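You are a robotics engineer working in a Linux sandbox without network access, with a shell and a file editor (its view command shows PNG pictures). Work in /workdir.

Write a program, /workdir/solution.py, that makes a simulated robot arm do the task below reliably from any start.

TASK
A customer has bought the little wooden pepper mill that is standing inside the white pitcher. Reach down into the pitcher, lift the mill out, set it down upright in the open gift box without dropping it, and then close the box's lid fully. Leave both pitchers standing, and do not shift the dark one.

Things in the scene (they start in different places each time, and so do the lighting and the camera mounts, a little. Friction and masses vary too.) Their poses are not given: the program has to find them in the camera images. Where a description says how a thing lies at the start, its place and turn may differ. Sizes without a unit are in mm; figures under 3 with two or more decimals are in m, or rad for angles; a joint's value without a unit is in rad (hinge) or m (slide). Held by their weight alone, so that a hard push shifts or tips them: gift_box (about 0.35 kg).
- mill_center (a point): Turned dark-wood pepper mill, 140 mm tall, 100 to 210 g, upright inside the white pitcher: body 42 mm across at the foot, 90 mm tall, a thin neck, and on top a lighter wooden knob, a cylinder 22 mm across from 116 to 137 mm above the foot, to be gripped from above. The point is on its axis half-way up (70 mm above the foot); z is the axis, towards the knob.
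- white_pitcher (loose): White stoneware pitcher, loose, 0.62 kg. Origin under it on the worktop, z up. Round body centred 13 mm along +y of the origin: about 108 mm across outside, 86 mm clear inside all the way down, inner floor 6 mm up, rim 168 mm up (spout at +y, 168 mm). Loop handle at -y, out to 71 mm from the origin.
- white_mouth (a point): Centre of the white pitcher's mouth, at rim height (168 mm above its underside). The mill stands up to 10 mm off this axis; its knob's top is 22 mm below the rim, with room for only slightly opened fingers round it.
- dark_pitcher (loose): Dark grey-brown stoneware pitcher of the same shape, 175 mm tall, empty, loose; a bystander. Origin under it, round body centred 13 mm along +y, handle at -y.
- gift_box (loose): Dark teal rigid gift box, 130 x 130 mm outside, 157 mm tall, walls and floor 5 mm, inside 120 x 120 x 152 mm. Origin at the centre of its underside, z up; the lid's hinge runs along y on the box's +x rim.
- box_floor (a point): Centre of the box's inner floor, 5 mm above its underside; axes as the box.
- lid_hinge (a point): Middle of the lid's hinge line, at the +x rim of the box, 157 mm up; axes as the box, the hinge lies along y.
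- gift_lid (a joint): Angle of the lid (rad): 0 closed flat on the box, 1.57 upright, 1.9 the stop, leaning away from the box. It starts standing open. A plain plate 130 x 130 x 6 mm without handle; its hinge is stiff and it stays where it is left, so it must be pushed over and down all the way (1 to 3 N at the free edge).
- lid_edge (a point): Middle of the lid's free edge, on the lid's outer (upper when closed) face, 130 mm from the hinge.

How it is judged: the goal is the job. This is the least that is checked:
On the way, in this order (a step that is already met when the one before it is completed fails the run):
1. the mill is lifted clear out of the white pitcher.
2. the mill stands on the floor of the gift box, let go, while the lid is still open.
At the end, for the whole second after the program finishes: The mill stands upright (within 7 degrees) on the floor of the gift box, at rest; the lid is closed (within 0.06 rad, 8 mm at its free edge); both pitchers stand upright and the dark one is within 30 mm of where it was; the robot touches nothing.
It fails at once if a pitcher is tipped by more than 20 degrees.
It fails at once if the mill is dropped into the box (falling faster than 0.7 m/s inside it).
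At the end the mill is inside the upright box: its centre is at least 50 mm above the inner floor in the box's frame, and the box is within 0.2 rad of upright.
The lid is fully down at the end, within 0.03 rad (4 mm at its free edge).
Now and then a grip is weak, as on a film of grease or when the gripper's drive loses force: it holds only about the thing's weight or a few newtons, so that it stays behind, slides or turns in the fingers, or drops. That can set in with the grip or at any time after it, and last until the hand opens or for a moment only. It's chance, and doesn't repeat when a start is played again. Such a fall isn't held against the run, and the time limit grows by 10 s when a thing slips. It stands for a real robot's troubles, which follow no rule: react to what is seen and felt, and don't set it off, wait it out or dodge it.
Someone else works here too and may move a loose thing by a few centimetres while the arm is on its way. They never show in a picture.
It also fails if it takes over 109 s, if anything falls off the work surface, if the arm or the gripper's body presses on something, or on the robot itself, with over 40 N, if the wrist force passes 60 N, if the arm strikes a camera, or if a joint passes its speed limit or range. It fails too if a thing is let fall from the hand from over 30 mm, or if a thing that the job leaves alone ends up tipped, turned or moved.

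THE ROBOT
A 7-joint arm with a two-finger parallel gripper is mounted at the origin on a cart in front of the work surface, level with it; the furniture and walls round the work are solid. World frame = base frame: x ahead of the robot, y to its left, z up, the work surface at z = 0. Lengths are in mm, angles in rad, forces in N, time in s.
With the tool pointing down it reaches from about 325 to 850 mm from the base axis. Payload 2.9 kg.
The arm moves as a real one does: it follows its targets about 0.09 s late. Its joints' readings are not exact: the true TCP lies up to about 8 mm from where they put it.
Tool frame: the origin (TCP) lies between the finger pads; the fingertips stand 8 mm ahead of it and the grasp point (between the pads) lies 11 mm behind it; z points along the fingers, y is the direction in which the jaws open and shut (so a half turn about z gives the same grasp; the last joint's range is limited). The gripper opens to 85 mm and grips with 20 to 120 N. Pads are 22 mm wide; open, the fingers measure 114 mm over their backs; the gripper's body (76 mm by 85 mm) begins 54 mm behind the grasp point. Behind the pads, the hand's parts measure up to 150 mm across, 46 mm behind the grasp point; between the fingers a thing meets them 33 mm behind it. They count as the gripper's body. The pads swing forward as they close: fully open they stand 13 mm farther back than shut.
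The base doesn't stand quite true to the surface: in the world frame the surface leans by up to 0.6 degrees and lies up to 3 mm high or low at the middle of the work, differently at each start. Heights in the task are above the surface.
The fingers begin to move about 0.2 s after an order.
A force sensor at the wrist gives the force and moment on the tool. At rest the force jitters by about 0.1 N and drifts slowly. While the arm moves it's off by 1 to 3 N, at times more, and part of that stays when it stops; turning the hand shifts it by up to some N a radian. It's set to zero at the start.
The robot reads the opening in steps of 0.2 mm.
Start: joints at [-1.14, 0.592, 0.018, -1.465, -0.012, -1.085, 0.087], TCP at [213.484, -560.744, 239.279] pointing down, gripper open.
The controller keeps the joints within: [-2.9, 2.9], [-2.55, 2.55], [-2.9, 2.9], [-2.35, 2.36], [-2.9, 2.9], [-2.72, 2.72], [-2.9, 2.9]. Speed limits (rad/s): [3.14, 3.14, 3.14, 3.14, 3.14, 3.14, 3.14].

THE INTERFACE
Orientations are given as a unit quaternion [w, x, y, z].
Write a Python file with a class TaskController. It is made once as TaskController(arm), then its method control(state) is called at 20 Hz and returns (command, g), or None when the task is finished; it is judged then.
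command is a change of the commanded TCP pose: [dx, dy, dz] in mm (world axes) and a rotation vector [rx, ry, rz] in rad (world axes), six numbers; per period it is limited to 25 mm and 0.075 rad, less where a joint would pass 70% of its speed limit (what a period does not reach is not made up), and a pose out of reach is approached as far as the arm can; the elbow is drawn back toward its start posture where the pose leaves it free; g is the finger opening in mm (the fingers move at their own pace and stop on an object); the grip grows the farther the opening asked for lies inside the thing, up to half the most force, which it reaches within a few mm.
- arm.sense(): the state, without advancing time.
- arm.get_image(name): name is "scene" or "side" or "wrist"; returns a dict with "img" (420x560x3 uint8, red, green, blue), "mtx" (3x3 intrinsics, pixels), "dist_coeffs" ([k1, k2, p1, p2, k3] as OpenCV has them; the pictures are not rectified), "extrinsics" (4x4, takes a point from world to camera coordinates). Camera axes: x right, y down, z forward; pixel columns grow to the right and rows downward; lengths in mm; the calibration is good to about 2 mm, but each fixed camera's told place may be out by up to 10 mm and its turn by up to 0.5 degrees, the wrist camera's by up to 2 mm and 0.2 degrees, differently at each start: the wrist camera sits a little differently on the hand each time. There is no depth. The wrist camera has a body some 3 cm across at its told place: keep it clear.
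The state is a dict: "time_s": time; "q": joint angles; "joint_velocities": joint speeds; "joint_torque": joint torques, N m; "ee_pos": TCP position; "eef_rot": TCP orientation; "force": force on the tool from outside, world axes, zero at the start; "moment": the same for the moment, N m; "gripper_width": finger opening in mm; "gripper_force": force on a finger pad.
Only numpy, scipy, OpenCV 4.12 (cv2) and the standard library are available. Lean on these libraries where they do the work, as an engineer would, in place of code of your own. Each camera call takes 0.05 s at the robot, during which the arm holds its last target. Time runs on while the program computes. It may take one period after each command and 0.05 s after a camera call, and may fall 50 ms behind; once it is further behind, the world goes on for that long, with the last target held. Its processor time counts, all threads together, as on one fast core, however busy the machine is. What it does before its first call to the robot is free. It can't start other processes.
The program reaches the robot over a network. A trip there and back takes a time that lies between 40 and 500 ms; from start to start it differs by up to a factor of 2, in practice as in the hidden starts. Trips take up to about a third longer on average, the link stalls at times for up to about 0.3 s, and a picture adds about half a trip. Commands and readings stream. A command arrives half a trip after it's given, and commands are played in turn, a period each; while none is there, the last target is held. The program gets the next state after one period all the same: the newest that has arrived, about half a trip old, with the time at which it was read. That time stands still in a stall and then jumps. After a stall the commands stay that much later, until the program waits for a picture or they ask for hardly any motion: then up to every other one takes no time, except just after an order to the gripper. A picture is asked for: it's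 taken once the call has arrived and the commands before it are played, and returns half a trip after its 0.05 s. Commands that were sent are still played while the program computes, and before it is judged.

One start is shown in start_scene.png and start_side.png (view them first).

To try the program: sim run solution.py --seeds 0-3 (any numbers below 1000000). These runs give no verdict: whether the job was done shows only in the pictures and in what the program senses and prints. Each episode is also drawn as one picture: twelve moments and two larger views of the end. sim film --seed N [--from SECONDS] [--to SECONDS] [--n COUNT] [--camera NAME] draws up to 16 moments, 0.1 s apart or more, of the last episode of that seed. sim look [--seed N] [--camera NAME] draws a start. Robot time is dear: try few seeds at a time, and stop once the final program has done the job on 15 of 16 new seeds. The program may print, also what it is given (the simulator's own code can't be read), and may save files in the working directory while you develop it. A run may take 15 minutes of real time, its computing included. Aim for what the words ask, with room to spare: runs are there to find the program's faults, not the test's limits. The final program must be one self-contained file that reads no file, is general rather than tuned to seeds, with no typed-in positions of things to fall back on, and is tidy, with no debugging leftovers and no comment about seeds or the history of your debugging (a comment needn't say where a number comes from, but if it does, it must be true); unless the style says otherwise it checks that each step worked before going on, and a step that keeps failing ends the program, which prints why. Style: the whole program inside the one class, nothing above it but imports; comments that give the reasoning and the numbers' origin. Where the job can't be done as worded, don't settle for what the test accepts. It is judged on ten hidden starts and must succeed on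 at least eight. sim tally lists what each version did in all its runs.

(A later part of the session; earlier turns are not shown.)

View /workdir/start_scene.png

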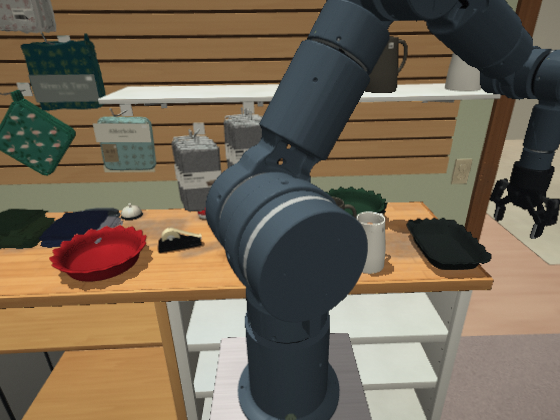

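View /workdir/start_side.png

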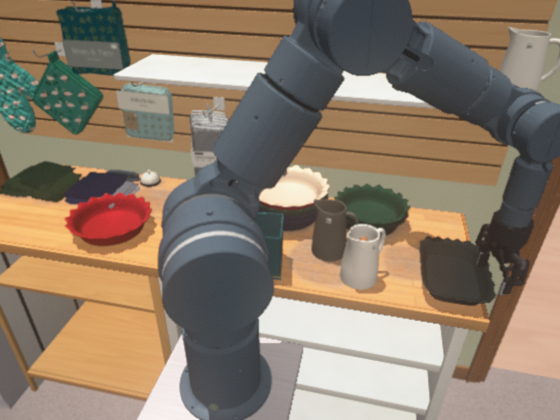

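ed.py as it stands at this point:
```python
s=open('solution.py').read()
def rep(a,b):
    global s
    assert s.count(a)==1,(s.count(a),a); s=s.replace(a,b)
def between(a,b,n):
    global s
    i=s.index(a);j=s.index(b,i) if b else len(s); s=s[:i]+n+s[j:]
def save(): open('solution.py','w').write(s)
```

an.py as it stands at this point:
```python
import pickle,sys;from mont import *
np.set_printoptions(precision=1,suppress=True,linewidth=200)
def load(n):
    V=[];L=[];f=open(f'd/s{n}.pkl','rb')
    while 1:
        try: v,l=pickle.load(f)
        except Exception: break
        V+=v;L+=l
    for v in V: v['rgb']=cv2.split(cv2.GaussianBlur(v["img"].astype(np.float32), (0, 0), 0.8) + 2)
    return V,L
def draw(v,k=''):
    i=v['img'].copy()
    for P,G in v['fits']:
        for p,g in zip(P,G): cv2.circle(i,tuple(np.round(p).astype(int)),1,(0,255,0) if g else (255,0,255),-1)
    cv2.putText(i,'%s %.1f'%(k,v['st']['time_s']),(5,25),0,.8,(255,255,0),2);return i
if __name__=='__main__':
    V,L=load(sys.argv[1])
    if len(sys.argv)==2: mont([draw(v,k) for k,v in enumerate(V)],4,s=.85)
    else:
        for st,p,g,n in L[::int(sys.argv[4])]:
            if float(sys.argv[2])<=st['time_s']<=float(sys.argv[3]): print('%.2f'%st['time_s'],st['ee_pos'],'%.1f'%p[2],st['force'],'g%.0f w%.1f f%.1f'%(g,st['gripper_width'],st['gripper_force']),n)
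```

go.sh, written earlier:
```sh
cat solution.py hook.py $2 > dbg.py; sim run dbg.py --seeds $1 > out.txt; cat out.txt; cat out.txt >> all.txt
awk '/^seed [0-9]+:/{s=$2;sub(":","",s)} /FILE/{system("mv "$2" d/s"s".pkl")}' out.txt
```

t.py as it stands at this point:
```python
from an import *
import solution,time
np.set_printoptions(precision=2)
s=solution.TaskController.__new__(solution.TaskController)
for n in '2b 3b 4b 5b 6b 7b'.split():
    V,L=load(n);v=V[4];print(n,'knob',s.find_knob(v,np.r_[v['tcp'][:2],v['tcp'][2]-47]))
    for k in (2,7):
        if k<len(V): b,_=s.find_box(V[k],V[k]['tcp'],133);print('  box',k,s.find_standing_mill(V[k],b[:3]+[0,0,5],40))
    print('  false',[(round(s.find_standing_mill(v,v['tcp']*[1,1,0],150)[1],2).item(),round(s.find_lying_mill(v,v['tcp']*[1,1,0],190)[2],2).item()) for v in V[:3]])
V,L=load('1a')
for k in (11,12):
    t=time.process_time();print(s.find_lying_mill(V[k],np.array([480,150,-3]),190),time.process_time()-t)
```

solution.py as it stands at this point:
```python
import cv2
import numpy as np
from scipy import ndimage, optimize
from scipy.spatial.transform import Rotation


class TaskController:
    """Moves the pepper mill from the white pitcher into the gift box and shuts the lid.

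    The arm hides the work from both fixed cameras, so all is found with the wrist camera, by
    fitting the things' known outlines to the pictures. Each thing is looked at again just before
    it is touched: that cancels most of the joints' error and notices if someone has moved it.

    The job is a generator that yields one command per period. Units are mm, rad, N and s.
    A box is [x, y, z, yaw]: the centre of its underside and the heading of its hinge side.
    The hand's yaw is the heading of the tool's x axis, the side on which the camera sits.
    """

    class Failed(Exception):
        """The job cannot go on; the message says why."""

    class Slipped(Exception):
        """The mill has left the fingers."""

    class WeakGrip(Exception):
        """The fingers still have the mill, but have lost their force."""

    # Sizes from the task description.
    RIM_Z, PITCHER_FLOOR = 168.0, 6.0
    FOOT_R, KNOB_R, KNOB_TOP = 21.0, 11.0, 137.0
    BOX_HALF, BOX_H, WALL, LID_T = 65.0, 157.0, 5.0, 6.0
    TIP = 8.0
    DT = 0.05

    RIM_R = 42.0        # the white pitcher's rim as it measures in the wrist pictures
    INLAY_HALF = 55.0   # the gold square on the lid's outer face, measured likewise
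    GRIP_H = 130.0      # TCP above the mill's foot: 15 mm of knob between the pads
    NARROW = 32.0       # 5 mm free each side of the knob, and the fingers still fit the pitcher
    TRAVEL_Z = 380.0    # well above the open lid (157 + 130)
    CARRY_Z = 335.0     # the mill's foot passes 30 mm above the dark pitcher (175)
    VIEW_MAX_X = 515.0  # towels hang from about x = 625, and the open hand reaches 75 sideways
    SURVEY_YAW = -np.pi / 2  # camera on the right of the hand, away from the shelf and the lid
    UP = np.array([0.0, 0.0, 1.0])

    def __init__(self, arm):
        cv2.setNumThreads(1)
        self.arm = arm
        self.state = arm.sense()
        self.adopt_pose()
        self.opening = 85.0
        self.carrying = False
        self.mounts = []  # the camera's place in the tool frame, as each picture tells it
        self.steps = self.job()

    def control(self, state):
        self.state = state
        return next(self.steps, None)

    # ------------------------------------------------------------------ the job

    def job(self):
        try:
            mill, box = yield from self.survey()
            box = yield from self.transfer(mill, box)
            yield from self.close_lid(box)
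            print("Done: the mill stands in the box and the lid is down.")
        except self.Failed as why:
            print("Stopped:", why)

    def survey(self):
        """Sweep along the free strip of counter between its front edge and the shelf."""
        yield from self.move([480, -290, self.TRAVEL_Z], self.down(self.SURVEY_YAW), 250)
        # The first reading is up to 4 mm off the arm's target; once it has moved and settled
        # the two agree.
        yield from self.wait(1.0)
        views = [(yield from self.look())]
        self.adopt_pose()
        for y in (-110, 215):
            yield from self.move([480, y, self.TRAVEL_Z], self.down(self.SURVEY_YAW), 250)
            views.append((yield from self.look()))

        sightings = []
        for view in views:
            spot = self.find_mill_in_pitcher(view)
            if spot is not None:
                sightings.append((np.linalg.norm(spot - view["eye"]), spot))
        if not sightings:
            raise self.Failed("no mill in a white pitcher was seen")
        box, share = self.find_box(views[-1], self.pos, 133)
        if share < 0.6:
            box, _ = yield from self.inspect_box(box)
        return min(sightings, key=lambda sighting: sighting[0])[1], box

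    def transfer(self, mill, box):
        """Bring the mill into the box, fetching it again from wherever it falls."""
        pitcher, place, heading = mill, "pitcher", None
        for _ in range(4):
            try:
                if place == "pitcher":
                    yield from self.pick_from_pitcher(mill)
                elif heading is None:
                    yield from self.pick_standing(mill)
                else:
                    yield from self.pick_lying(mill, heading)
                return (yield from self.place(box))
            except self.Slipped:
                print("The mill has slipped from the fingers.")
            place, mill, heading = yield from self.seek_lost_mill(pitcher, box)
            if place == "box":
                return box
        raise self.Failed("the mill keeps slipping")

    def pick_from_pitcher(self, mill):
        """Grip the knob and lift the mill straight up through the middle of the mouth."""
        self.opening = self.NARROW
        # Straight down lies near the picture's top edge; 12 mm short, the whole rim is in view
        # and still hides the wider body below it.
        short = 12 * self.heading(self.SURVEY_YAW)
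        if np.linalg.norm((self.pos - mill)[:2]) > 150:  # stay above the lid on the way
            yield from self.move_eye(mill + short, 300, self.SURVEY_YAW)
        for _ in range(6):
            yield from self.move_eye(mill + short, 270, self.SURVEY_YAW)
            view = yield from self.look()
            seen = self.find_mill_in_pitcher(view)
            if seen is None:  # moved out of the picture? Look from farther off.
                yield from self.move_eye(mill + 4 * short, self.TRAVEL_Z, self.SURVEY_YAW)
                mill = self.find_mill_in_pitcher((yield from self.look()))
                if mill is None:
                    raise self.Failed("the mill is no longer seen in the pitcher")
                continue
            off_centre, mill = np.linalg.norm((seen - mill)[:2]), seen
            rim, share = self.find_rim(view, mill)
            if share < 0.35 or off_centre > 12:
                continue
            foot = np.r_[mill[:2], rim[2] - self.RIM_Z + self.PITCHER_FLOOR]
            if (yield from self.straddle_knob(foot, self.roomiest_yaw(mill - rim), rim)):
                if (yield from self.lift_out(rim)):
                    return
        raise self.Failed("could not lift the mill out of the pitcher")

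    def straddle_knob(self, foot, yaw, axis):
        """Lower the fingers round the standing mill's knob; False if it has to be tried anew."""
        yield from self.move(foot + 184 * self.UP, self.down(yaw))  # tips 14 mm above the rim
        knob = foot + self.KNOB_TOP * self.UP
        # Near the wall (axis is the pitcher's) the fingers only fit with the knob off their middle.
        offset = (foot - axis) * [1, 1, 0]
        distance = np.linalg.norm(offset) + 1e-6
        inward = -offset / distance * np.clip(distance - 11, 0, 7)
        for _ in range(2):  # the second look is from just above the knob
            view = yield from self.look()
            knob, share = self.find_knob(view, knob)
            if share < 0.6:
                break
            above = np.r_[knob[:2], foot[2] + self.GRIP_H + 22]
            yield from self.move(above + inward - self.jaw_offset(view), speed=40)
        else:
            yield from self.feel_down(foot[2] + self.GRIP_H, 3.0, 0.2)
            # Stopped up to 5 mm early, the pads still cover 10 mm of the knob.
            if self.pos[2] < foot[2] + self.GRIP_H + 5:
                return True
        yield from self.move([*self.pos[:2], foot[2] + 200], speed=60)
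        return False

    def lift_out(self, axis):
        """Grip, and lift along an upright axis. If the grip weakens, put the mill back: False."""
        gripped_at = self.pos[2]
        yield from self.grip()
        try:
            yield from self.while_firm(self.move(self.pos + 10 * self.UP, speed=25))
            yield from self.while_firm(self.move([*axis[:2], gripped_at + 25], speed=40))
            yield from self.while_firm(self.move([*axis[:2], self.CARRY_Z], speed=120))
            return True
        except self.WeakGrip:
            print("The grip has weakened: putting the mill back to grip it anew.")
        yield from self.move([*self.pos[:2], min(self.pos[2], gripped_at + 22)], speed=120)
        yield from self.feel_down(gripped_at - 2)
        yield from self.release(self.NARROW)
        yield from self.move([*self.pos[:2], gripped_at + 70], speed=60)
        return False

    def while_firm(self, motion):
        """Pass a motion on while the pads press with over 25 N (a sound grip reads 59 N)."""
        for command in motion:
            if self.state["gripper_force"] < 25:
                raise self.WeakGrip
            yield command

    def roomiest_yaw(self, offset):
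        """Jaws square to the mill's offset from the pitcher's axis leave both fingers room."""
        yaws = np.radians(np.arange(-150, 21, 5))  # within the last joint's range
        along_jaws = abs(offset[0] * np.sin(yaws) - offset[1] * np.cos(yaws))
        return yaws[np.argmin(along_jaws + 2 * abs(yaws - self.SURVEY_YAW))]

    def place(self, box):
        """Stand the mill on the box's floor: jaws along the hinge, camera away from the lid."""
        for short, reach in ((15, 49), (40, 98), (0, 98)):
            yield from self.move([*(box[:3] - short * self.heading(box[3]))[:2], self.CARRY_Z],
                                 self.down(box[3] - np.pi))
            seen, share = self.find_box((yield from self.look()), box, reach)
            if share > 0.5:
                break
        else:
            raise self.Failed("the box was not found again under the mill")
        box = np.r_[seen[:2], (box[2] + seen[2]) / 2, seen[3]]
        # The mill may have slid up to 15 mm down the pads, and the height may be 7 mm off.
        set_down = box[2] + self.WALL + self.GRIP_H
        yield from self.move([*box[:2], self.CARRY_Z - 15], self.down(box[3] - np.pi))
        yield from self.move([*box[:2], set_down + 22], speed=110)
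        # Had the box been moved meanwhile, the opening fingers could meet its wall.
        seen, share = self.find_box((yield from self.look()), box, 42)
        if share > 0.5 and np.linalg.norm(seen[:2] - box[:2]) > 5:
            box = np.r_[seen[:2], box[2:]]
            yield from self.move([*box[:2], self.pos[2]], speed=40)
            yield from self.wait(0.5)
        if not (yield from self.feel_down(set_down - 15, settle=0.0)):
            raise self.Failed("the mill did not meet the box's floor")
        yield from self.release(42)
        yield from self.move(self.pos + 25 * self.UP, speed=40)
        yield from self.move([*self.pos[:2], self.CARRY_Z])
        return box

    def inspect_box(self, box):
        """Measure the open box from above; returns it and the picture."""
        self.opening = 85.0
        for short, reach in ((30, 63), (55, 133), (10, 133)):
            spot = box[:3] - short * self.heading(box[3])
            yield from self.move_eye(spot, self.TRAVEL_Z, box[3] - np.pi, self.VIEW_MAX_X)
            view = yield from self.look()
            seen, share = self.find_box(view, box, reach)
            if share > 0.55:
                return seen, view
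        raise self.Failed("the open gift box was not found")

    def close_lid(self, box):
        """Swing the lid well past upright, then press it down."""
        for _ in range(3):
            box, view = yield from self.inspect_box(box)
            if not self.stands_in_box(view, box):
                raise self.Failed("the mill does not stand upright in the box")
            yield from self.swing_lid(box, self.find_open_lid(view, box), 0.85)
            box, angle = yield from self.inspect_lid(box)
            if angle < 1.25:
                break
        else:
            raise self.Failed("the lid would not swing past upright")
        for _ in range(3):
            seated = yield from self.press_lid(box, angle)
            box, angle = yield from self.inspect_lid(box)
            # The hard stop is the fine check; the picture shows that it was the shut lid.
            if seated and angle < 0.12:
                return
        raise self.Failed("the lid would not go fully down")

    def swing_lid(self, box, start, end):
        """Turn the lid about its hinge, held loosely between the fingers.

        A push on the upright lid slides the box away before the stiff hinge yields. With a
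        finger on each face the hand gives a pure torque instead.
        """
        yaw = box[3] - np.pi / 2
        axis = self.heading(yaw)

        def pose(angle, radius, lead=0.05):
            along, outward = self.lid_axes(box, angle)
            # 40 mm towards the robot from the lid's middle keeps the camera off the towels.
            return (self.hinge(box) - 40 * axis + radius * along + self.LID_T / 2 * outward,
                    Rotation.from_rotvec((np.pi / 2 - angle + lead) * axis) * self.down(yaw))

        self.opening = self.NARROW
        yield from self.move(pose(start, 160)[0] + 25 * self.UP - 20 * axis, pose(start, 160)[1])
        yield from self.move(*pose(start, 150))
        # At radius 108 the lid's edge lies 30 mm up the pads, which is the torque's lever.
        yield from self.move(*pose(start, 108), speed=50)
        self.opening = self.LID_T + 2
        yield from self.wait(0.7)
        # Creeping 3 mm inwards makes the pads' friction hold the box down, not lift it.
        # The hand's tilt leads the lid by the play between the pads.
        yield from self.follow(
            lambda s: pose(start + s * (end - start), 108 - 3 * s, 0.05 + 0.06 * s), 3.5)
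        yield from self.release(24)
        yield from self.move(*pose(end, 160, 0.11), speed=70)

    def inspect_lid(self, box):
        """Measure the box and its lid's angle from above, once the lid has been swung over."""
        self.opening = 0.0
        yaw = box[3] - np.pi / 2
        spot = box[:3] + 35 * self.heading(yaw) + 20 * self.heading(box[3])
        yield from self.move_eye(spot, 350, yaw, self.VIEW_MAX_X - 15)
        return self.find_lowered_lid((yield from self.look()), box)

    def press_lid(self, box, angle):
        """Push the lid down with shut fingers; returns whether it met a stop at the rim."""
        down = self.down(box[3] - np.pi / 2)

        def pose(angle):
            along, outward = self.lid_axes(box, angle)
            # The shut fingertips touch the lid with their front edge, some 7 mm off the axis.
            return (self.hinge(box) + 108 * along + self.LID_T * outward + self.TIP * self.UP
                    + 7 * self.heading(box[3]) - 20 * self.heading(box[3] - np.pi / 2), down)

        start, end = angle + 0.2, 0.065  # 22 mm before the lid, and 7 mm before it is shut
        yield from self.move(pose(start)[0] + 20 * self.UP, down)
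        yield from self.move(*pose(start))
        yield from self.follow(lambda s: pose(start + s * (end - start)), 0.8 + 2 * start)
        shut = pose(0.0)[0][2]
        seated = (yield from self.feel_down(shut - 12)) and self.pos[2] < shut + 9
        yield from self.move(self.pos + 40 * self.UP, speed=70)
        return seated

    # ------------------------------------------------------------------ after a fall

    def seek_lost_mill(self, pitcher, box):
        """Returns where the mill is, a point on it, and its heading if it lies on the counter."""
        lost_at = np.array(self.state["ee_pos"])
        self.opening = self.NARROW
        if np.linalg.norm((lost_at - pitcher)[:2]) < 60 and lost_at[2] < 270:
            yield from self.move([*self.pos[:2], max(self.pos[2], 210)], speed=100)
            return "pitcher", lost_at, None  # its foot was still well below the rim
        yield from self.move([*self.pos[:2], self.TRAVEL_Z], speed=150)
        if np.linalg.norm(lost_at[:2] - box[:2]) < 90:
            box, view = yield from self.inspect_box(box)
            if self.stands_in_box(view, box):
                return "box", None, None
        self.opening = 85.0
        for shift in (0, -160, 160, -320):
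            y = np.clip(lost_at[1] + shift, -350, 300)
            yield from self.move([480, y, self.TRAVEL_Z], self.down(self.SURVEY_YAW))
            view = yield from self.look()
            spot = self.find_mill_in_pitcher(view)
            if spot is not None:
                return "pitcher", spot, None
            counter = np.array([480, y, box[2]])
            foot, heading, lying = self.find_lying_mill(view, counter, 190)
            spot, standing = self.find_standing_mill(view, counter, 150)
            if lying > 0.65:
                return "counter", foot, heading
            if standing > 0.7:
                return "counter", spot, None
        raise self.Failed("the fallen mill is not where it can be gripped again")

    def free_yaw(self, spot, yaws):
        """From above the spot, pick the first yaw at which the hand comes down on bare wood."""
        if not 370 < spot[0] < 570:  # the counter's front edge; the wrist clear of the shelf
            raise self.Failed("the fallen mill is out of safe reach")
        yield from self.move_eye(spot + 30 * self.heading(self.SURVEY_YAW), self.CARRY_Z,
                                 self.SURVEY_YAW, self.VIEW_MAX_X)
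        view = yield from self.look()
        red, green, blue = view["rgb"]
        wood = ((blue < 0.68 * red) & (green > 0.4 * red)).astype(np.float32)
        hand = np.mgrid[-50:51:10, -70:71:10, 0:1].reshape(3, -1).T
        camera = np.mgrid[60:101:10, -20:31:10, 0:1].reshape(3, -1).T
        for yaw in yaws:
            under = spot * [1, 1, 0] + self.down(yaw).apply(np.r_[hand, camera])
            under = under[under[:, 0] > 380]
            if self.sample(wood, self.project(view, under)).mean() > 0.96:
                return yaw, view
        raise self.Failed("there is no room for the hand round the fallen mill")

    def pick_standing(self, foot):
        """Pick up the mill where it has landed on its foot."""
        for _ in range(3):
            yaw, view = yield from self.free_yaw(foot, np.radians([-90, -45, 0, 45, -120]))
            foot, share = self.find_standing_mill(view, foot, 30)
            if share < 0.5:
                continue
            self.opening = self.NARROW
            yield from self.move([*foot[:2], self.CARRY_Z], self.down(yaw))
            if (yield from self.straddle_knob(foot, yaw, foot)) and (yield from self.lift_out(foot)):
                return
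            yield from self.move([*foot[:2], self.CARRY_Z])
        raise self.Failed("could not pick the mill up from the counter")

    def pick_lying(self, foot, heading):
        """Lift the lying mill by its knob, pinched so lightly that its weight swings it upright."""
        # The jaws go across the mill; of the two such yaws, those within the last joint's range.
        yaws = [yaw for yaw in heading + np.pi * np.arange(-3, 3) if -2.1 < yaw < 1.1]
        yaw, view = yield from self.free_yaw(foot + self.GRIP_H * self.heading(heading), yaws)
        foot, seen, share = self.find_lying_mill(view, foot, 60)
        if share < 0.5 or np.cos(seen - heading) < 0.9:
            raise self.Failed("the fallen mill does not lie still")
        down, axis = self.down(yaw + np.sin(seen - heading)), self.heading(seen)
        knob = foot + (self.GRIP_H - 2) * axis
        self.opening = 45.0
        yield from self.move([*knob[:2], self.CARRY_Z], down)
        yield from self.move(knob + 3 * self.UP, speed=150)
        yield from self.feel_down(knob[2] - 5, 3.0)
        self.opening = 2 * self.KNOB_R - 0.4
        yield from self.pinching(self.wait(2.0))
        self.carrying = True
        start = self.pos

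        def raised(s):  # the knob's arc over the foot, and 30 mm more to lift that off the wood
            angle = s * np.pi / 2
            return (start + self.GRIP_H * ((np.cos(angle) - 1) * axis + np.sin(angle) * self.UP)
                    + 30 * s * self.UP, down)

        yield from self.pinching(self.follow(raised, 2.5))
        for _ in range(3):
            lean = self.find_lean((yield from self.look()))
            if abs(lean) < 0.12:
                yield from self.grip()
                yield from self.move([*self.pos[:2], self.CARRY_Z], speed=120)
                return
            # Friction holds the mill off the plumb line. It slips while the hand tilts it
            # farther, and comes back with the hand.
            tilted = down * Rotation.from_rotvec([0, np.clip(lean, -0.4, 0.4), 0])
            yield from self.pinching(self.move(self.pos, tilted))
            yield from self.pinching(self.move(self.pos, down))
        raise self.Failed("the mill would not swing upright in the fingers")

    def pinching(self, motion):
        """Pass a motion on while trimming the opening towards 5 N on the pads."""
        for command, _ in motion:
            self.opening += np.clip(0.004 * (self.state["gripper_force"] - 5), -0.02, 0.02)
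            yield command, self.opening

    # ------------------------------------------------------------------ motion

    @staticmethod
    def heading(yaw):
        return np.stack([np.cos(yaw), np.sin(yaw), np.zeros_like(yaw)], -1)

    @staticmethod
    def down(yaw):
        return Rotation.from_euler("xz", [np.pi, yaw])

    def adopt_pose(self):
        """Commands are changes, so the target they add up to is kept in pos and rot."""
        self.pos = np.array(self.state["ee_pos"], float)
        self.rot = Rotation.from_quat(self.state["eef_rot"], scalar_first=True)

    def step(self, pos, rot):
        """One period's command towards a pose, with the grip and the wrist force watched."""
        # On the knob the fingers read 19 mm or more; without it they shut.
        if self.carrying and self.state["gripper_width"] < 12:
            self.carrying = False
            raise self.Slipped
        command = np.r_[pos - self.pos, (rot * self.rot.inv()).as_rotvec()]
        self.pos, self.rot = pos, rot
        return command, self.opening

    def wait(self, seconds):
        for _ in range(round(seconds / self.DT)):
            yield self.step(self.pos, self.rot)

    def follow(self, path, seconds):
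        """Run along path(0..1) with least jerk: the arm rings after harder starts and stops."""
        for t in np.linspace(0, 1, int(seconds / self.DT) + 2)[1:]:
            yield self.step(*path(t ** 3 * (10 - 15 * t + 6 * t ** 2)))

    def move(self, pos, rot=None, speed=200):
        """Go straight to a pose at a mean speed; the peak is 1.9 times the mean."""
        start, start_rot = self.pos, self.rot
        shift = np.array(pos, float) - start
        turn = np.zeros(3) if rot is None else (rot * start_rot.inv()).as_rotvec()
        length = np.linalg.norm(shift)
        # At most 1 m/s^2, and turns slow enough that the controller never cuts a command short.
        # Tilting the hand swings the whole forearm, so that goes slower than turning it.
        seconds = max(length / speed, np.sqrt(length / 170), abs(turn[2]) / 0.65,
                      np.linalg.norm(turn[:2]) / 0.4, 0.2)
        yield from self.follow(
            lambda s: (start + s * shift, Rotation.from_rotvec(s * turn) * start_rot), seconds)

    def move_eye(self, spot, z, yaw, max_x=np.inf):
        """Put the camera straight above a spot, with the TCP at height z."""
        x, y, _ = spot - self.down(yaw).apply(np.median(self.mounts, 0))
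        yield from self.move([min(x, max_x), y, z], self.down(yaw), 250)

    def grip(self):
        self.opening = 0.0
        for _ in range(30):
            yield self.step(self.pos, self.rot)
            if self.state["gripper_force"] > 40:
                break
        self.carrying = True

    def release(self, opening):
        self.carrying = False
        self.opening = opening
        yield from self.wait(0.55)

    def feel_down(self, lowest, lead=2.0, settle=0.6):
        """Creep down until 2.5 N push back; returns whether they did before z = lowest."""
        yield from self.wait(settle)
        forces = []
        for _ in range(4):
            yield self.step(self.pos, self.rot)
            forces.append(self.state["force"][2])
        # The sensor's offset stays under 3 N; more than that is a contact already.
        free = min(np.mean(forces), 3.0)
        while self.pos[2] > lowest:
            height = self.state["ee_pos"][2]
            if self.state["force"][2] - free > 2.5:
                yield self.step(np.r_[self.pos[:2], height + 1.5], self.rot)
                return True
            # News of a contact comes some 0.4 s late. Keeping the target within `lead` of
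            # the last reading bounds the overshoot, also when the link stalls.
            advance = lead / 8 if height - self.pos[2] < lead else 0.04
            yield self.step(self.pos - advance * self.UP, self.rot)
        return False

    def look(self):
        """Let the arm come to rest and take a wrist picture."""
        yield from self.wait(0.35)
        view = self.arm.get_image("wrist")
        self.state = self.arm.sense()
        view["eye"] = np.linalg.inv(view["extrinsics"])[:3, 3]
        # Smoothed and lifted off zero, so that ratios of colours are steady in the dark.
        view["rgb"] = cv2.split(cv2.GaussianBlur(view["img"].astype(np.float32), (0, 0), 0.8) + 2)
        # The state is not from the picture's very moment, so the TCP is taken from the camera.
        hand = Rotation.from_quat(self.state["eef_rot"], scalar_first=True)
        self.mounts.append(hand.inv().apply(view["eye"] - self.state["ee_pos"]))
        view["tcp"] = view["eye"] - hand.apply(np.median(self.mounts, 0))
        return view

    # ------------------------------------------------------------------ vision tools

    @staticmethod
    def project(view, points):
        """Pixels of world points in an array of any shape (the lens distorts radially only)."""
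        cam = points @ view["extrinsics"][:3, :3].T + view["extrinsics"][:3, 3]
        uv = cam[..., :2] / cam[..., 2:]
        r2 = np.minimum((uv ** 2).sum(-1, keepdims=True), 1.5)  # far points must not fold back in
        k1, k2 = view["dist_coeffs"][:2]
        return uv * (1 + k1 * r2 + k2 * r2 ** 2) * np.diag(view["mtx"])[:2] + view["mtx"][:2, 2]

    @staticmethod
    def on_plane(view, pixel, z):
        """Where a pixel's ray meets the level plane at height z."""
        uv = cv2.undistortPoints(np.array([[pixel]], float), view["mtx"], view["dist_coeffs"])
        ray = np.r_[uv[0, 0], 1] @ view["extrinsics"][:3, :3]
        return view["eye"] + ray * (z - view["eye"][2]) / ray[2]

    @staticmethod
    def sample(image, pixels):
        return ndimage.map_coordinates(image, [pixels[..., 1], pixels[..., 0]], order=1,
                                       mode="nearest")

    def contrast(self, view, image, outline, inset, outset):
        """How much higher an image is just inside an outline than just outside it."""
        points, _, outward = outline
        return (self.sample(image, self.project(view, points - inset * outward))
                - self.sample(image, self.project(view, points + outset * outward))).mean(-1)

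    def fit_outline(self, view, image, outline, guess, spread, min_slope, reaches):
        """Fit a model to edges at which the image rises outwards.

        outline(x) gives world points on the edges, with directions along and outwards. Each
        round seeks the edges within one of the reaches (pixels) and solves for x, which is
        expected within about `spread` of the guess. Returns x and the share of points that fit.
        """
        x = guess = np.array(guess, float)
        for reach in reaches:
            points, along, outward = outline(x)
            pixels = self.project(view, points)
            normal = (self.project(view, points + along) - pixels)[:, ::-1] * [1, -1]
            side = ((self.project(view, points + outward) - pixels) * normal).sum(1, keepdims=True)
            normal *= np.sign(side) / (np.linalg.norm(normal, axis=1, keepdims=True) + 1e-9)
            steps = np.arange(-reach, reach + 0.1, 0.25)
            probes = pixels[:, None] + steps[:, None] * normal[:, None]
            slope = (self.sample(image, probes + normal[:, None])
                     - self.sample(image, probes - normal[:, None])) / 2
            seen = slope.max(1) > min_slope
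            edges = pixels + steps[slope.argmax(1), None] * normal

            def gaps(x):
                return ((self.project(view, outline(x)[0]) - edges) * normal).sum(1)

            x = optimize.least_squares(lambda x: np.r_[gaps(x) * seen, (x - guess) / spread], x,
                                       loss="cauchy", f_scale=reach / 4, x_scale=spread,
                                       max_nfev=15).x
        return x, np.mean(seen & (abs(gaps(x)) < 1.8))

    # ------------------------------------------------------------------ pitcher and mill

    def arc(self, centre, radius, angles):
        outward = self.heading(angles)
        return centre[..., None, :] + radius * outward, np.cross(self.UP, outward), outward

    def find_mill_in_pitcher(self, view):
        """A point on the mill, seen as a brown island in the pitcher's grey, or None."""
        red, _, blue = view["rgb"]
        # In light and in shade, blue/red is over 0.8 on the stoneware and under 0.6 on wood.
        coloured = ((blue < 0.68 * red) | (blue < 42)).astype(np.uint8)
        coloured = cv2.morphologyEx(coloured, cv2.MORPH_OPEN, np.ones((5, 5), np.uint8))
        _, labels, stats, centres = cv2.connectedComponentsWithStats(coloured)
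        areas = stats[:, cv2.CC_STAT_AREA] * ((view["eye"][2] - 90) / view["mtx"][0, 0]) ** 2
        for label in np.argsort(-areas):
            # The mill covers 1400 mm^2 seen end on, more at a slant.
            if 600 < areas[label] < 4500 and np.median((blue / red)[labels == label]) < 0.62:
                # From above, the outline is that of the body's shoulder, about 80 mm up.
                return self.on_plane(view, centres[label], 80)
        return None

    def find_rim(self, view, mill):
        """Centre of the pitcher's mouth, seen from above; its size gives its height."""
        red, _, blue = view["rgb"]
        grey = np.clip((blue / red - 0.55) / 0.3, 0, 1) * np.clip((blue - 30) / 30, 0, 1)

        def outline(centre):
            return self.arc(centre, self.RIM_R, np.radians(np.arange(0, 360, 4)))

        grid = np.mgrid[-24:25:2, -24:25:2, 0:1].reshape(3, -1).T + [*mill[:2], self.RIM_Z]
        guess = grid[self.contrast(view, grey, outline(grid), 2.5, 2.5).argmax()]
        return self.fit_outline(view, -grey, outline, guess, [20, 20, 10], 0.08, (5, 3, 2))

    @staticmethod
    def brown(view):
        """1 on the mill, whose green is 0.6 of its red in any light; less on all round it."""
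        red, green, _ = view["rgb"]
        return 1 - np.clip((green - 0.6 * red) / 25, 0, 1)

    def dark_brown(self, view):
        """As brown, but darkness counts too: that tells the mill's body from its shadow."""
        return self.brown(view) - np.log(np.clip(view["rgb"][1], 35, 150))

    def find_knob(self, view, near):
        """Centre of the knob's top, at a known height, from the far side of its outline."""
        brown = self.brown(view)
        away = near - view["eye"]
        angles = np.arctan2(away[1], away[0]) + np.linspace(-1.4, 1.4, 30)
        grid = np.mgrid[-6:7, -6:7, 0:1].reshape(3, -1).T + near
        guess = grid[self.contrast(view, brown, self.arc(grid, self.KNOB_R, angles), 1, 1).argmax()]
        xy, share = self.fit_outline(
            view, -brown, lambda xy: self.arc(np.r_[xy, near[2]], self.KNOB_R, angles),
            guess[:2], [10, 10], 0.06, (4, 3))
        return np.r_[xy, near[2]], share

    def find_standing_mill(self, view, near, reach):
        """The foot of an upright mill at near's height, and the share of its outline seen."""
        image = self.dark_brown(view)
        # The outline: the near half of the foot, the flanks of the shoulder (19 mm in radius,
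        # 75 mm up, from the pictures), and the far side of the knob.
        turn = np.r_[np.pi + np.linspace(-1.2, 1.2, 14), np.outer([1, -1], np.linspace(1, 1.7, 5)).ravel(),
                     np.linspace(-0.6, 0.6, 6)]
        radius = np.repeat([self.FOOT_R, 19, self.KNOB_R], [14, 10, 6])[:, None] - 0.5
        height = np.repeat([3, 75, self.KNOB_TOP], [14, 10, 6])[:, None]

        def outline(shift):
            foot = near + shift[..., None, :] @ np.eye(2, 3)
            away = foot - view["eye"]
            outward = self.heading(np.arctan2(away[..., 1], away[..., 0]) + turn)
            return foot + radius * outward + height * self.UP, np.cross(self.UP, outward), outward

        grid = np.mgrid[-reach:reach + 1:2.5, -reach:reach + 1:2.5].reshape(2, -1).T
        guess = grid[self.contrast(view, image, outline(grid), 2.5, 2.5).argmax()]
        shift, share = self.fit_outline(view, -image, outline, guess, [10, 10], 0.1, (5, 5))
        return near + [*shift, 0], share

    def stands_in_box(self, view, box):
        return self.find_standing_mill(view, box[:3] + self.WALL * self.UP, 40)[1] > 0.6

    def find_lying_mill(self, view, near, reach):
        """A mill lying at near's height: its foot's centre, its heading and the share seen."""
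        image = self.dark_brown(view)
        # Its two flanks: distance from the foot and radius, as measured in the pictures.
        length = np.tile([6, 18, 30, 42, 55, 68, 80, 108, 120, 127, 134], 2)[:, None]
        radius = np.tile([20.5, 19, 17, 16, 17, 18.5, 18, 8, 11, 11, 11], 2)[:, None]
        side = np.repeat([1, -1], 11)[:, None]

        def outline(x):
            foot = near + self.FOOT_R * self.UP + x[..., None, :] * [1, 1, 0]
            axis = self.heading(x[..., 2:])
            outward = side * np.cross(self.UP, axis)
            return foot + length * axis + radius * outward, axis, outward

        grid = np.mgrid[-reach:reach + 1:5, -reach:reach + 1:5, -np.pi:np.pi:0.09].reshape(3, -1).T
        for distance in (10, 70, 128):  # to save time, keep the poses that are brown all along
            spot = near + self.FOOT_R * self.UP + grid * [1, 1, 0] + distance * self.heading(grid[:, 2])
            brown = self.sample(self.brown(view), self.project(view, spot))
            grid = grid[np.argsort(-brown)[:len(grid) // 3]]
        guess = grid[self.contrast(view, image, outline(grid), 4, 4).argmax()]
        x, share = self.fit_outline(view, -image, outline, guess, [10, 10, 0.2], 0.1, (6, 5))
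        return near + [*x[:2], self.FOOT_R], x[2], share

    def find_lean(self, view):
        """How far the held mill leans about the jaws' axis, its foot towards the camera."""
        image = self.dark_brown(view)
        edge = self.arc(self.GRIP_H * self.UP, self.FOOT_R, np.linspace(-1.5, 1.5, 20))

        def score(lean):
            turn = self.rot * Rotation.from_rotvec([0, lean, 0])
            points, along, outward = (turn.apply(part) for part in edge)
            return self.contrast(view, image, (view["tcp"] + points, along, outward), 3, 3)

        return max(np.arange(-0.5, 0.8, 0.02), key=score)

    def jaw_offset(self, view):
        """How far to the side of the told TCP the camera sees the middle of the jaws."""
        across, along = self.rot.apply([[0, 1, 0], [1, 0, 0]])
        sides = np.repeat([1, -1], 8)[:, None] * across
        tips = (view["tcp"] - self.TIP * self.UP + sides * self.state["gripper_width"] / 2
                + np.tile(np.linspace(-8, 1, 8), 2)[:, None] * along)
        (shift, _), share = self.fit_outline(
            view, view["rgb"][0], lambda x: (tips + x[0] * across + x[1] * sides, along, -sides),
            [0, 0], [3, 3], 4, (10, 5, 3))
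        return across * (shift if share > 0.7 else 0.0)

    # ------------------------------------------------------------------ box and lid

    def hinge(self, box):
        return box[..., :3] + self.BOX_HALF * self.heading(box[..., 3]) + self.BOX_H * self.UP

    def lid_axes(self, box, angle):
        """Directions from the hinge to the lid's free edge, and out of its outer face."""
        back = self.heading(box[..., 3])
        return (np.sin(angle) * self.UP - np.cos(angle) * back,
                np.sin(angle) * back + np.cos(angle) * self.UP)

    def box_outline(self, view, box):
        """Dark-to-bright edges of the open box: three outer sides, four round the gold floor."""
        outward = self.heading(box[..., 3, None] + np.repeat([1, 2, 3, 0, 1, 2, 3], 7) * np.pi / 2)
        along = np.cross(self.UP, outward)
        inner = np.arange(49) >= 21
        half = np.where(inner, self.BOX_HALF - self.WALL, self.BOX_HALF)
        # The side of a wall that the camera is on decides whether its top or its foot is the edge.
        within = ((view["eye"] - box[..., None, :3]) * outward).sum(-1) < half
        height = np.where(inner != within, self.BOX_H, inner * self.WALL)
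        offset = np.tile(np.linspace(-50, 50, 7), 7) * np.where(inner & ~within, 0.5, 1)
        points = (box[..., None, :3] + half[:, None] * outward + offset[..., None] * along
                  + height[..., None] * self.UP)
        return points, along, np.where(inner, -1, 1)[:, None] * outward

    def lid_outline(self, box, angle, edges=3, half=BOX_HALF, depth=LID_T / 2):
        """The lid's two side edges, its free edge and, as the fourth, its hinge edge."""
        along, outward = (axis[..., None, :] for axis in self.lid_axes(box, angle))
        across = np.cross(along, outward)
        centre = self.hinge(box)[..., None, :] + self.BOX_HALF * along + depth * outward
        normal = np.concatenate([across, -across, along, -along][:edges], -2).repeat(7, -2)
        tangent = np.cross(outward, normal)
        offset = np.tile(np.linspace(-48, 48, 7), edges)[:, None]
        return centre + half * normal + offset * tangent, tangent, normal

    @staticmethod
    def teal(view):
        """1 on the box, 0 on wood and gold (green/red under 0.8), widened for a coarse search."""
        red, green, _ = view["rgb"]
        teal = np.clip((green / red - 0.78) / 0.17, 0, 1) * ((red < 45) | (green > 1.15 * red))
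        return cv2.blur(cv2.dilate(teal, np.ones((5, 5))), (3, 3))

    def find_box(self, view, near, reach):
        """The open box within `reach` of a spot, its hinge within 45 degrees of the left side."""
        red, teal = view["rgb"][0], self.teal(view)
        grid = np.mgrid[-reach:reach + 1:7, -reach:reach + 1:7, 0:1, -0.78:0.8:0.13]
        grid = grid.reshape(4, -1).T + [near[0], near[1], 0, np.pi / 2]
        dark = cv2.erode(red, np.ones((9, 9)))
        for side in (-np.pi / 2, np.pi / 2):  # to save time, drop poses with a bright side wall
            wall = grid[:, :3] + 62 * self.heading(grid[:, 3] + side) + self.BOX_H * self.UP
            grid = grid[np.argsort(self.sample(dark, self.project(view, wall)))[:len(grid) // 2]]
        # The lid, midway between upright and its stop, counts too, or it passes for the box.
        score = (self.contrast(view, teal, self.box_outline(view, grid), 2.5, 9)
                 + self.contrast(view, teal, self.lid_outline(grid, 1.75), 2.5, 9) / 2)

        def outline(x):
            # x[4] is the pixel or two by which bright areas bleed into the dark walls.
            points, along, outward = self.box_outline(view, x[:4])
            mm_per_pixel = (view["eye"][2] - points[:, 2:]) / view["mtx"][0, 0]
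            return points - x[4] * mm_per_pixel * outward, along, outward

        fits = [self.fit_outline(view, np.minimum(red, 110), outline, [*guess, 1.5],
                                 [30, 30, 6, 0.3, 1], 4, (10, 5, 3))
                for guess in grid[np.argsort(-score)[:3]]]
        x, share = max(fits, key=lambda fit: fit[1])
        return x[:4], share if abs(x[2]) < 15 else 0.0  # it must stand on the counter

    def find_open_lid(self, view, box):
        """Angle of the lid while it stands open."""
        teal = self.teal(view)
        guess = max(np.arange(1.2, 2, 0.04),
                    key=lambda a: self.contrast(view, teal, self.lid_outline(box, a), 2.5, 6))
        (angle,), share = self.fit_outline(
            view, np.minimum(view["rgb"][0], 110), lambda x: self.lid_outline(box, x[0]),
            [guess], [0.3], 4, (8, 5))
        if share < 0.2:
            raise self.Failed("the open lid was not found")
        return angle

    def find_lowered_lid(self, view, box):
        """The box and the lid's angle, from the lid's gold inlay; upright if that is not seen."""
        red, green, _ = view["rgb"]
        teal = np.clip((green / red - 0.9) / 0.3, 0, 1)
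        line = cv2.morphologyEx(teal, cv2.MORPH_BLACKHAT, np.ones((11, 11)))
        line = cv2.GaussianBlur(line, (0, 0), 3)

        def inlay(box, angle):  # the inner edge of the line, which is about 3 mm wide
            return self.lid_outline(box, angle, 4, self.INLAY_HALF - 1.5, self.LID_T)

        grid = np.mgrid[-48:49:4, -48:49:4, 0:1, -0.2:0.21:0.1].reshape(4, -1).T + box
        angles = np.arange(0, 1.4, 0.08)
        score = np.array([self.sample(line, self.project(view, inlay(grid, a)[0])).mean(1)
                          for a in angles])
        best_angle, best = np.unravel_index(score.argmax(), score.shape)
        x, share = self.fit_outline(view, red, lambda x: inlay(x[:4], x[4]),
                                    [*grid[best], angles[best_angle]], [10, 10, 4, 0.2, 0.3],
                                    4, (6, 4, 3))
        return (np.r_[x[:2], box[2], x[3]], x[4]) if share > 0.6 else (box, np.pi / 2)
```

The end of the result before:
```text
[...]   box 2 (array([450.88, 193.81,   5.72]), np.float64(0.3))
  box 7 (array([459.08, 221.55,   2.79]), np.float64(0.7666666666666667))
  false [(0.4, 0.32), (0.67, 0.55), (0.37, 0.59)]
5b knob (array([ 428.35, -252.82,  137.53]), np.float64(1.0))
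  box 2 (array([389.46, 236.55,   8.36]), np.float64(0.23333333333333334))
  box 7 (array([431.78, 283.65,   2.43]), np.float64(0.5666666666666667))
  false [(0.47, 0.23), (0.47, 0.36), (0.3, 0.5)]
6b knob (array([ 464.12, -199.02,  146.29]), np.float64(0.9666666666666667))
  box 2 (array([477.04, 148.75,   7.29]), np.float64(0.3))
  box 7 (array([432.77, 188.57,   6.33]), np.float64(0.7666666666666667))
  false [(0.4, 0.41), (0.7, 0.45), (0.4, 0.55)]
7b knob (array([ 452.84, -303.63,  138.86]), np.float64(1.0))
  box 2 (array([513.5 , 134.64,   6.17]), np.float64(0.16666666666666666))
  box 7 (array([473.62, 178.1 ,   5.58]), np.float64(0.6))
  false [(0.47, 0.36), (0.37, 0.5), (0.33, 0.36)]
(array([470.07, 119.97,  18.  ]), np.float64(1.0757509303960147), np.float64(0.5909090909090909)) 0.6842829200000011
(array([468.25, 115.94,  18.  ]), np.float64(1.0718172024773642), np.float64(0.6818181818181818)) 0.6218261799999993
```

```bash
cd /workdir; python3 - <<'E'
from ed import *
rep("return 1 - np.clip((green - 0.6 * red) / 25, 0, 1)","return (1 - np.clip((green - 0.6 * red) / 25, 0, 1)) * (green > 0.4 * red)")
rep("    def find_knob(",'''    def mill_share(self, view, outline):
        """The share of an outline that has the mill's colour inside and something else outside."""
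        points, _, outward = outline
        inside, outside = (self.project(view, points + mm * outward) for mm in (-3, 3))
        brown, image = self.brown(view), self.dark_brown(view)
        return np.mean((self.sample(brown, inside) > 0.65)
                       & (self.sample(image, inside) - self.sample(image, outside) > 0.2))

    def find_knob(''')
rep('''        shift, share = self.fit_outline(view, -image, outline, guess, [10, 10], 0.1, (5, 5))
        return near + [*shift, 0], share''','''        return near + [*best, 0], self.mill_share(view, outline(best))''')
rep("guess = grid[self.contrast(view, image, outline(grid), 2.5, 2.5).argmax()]\n        return","best = grid[self.contrast(view, image, outline(grid), 2.5, 2.5).argmax()]\n        return")
rep("x, share = self.fit_outline(view, -image, outline, guess, [10, 10, 0.2]","x, _ = self.fit_outline(view, -image, outline, guess, [10, 10, 0.2]")
rep("x[2], share\n","x[2], self.mill_share(view, outline(x))\n")
save()
E
python3 t.py
cat > inj.py <<'E'
Hooked=TaskController
class TaskController(Hooked):
    done=False
    def place(s,box):
        if s.done: return (yield from super().place(box))
        s.done=True
        try:
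            for c,g in super().place(box):
                if s.pos[1]>box[1]-330: s.opening=30
                if s.state['gripper_width']>25: s.opening=0; s.carrying=False; raise s.Slipped
                yield c,s.opening
        finally: pass
E
cat >> hook.py <<'E'
    def _p(n):
        def f(s,*a):
            r=getattr(Base,n)(s,*a);print('%.1f v%d'%(s.state['time_s'],len(s._v)-1),n,*(r if isinstance(r,tuple) else [r]));return r
        return f
    find_standing_mill=_p('find_standing_mill');find_lying_mill=_p('find_lying_mill');find_lean=_p('find_lean')
E
sh go.sh 3 inj.py; python3 an.py 3
```

View /workdir/m.png

```text
2b knob (array([ 485.22, -119.33,  141.73]), np.float64(0.9666666666666667))
  box 2 (array([437.17, 216.7 ,   0.53]), np.float64(0.0))
  box 7 (array([477.06, 253.44,   2.3 ]), np.float64(0.6666666666666666))
  false [(0.0, 0.32), (0.53, 0.18), (0.07, 0.5)]
3b knob (array([ 443.17, -342.43,  137.74]), np.float64(0.9666666666666667))
  box 2 (array([525.62, 209.05,   0.56]), np.float64(0.0))
  false [(0.33, 0.32), (0.0, 0.18), (0.0, 0.5)]
4b knob (array([ 526.77, -165.8 ,  143.2 ]), np.float64(1.0))
  box 2 (array([451.9 , 194.2 ,   5.72]), np.float64(0.0))
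  box 7 (array([458.51, 221.4 ,   2.79]), np.float64(0.7333333333333333))
  false [(0.0, 0.27), (0.73, 0.45), (0.43, 0.5)]
5b knob (array([ 428.35, -252.82,  137.53]), np.float64(1.0))
  box 2 (array([391.35, 238.66,   8.36]), np.float64(0.0))
  box 7 (array([431.44, 282.64,   2.43]), np.float64(0.5))
  false [(0.6, 0.32), (0.53, 0.05), (0.0, 0.41)]
6b knob (array([ 464.12, -199.02,  146.29]), np.float64(0.9666666666666667))
  box 2 (array([472.95, 148.24,   7.29]), np.float64(0.03333333333333333))
  box 7 (array([432.84, 188.8 ,   6.33]), np.float64(0.5333333333333333))
  false [(0.23, 0.32), (0.27, 0.32), (0.1, 0.27)]
7b knob (array([ 452.84, -303.63,  138.86]), np.float64(1.0))
  box 2 (array([514.76, 135.01,   6.17]), np.float64(0.0))
  box 7 (array([474.25, 177.56,   5.58]), np.float64(0.5666666666666667))
  false [(0.47, 0.0), (0.03, 0.41), (0.3, 0.45)]
(array([470.07, 119.97,  18.  ]), np.float64(1.0757509303960147), np.float64(1.0)) 0.634767532999998
(array([468.25, 115.94,  18.  ]), np.float64(1.0718172024773642), np.float64(1.0)) 0.6472510600000021
seed 3: ran (33.36 s, 0.25 s of it while the program computed)
  peaks (forces smoothed over 0.04 s; joint_speed as a share of its limit): {'wrist_N': 4.9, 'joint_speed': 0.39}
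  printed:
    FILE d/r72324954.pkl
    7.8 v2 find_box [508.13 249.11  -4.47   1.47   1.16] 0.92
    11.6 v3 find_rim [ 440.36 -335.89  163.73] 0.73
    13.4 v4 find_knob [ 443.39 -342.82] 0.93
    13.4 v4 jaw_offset [-0.26  0.24] 1.00
    15.3 v5 find_knob [ 443.31 -343.25] 0.97
    15.3 v5 jaw_offset [0.5  0.25] 1.00
    20.0 feel 131.7 False [ 443.75 -343.    131.39] [-0.31  0.16 -0.03]
    The mill has slipped from the fingers.
    Stopped: the mill is no longer seen in the pitcher
seed 3 drawn, picture: /workdir/pics/film_21_3.png
1 run
```

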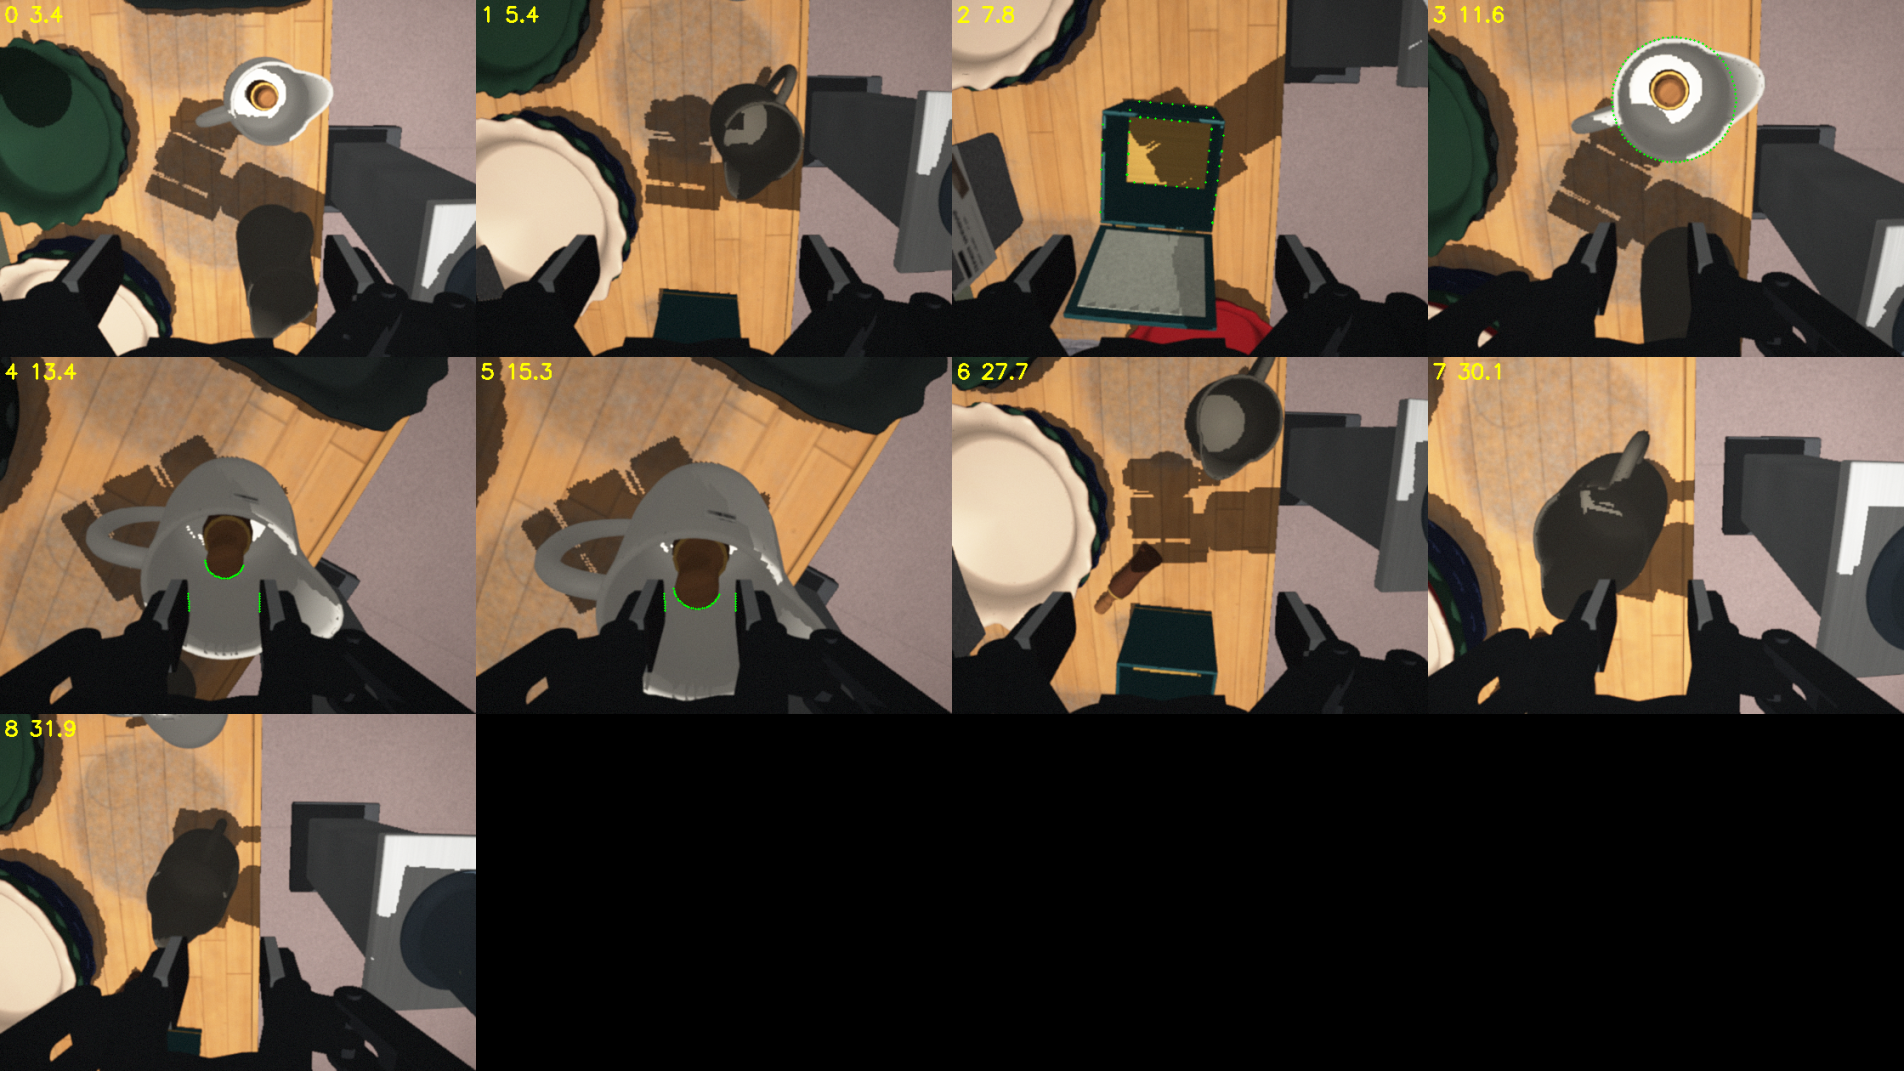

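```bash
cd /workdir; cp d/s3.pkl d/s3c.pkl; cat > t2.py <<'E'
from an import *
import solution,glob
np.set_printoptions(precision=2)
s=solution.TaskController.__new__(solution.TaskController)
for n in '1b 2b 3c 4b 5b 6b 7b'.split():
  for k,view in enumerate(load(n)[0]):
    red,_,blue=view['rgb']
    c=cv2.morphologyEx(((blue < 0.68 * red) | (blue < 42)).astype(np.uint8), cv2.MORPH_OPEN, np.ones((5, 5), np.uint8))
    _,lab,st,ce=cv2.connectedComponentsWithStats(c);ar=st[:,4]*((view["eye"][2] - 90)/407)**2
    for l in np.where((ar>600)&(ar<4500))[0]:
        b=lab==l;r=ndi=cv2.dilate(b.astype('u1'),np.ones((15,15)))>b
        if np.median((blue/red)[b])<.62: print(n,k,ce[l],int(ar[l]),'brown %.2f ring %.0f fill %.2f'%(s.brown(view)[b].mean(),np.median(blue[r]),st[l,4]/st[l,2]/st[l,3]))
v=load('3c')[0][6];print(s.find_lying_mill(v,v['tcp']*[1,1,0],190),s.find_standing_mill(v,v['tcp']*[1,1,0],150))
E
python3 t2.py
```

```text
1b 0 [318.93 242.19] 1324 brown 0.78 ring 102 fill 0.67
1b 1 [319.61  71.34] 1229 brown 0.59 ring 125 fill 0.79
1b 3 [284.29 106.55] 1062 brown 0.56 ring 135 fill 0.79
1b 4 [263.4  207.67] 1552 brown 0.80 ring 109 fill 0.80
1b 6 [271.75 191.54] 1475 brown 0.74 ring 115 fill 0.77
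1b 7 [285.25 103.6 ] 1053 brown 0.54 ring 137 fill 0.79
1b 8 [265.46 210.65] 1570 brown 0.80 ring 110 fill 0.79
2b 0 [272.86 322.92] 618 brown 0.62 ring 91 fill 0.78
2b 1 [270.46 145.34] 1304 brown 0.73 ring 105 fill 0.78
2b 3 [277.93 110.92] 1067 brown 0.66 ring 109 fill 0.79
2b 4 [269.5  214.28] 1379 brown 0.72 ring 105 fill 0.80
3c 0 [308.64 111.67] 1089 brown 0.41 ring 254 fill 0.79
3c 3 [283.56 105.53] 997 brown 0.39 ring 251 fill 0.80
3c 4 [266.08 219.91] 1095 brown 0.79 ring 99 fill 0.80
3c 5 [261.75 251.15] 1017 brown 0.80 ring 97 fill 0.80
3c 6 [383.39  25.85] 1110 brown 0.06 ring 72 fill 0.63
4b 0 [235.34 282.3 ] 873 brown 0.61 ring 90 fill 0.70
4b 1 [233.01 103.15] 1334 brown 0.61 ring 153 fill 0.78
4b 3 [278.72 105.36] 1041 brown 0.53 ring 136 fill 0.79
4b 4 [262.99 204.2 ] 1531 brown 0.76 ring 106 fill 0.78
5b 0 [324.12 195.59] 1456 brown 0.68 ring 146 fill 0.73
5b 1 [325.23  17.4 ] 1347 brown 0.67 ring 134 fill 0.82
5b 3 [286.35  99.6 ] 1023 brown 0.50 ring 152 fill 0.78
5b 4 [265.62 207.36] 1488 brown 0.80 ring 118 fill 0.78
6b 0 [290.75 247.6 ] 1148 brown 0.57 ring 102 fill 0.81
6b 1 [288.53  69.38] 1155 brown 0.51 ring 140 fill 0.78
6b 3 [282.9  104.67] 1063 brown 0.49 ring 154 fill 0.80
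6b 4 [269.84 207.33] 1579 brown 0.80 ring 111 fill 0.79
7b 0 [299.35 144.82] 1169 brown 0.68 ring 211 fill 0.79
7b 3 [282.74 108.7 ] 1016 brown 0.55 ring 208 fill 0.80
7b 4 [265.28 210.23] 1559 brown 0.89 ring 82 fill 0.77
(array([528.35,  75.12,  21.  ]), np.float64(0.841743681795973), np.float64(1.0)) (array([550.45,  85.47,   0.  ]), np.float64(0.5666666666666667))
```

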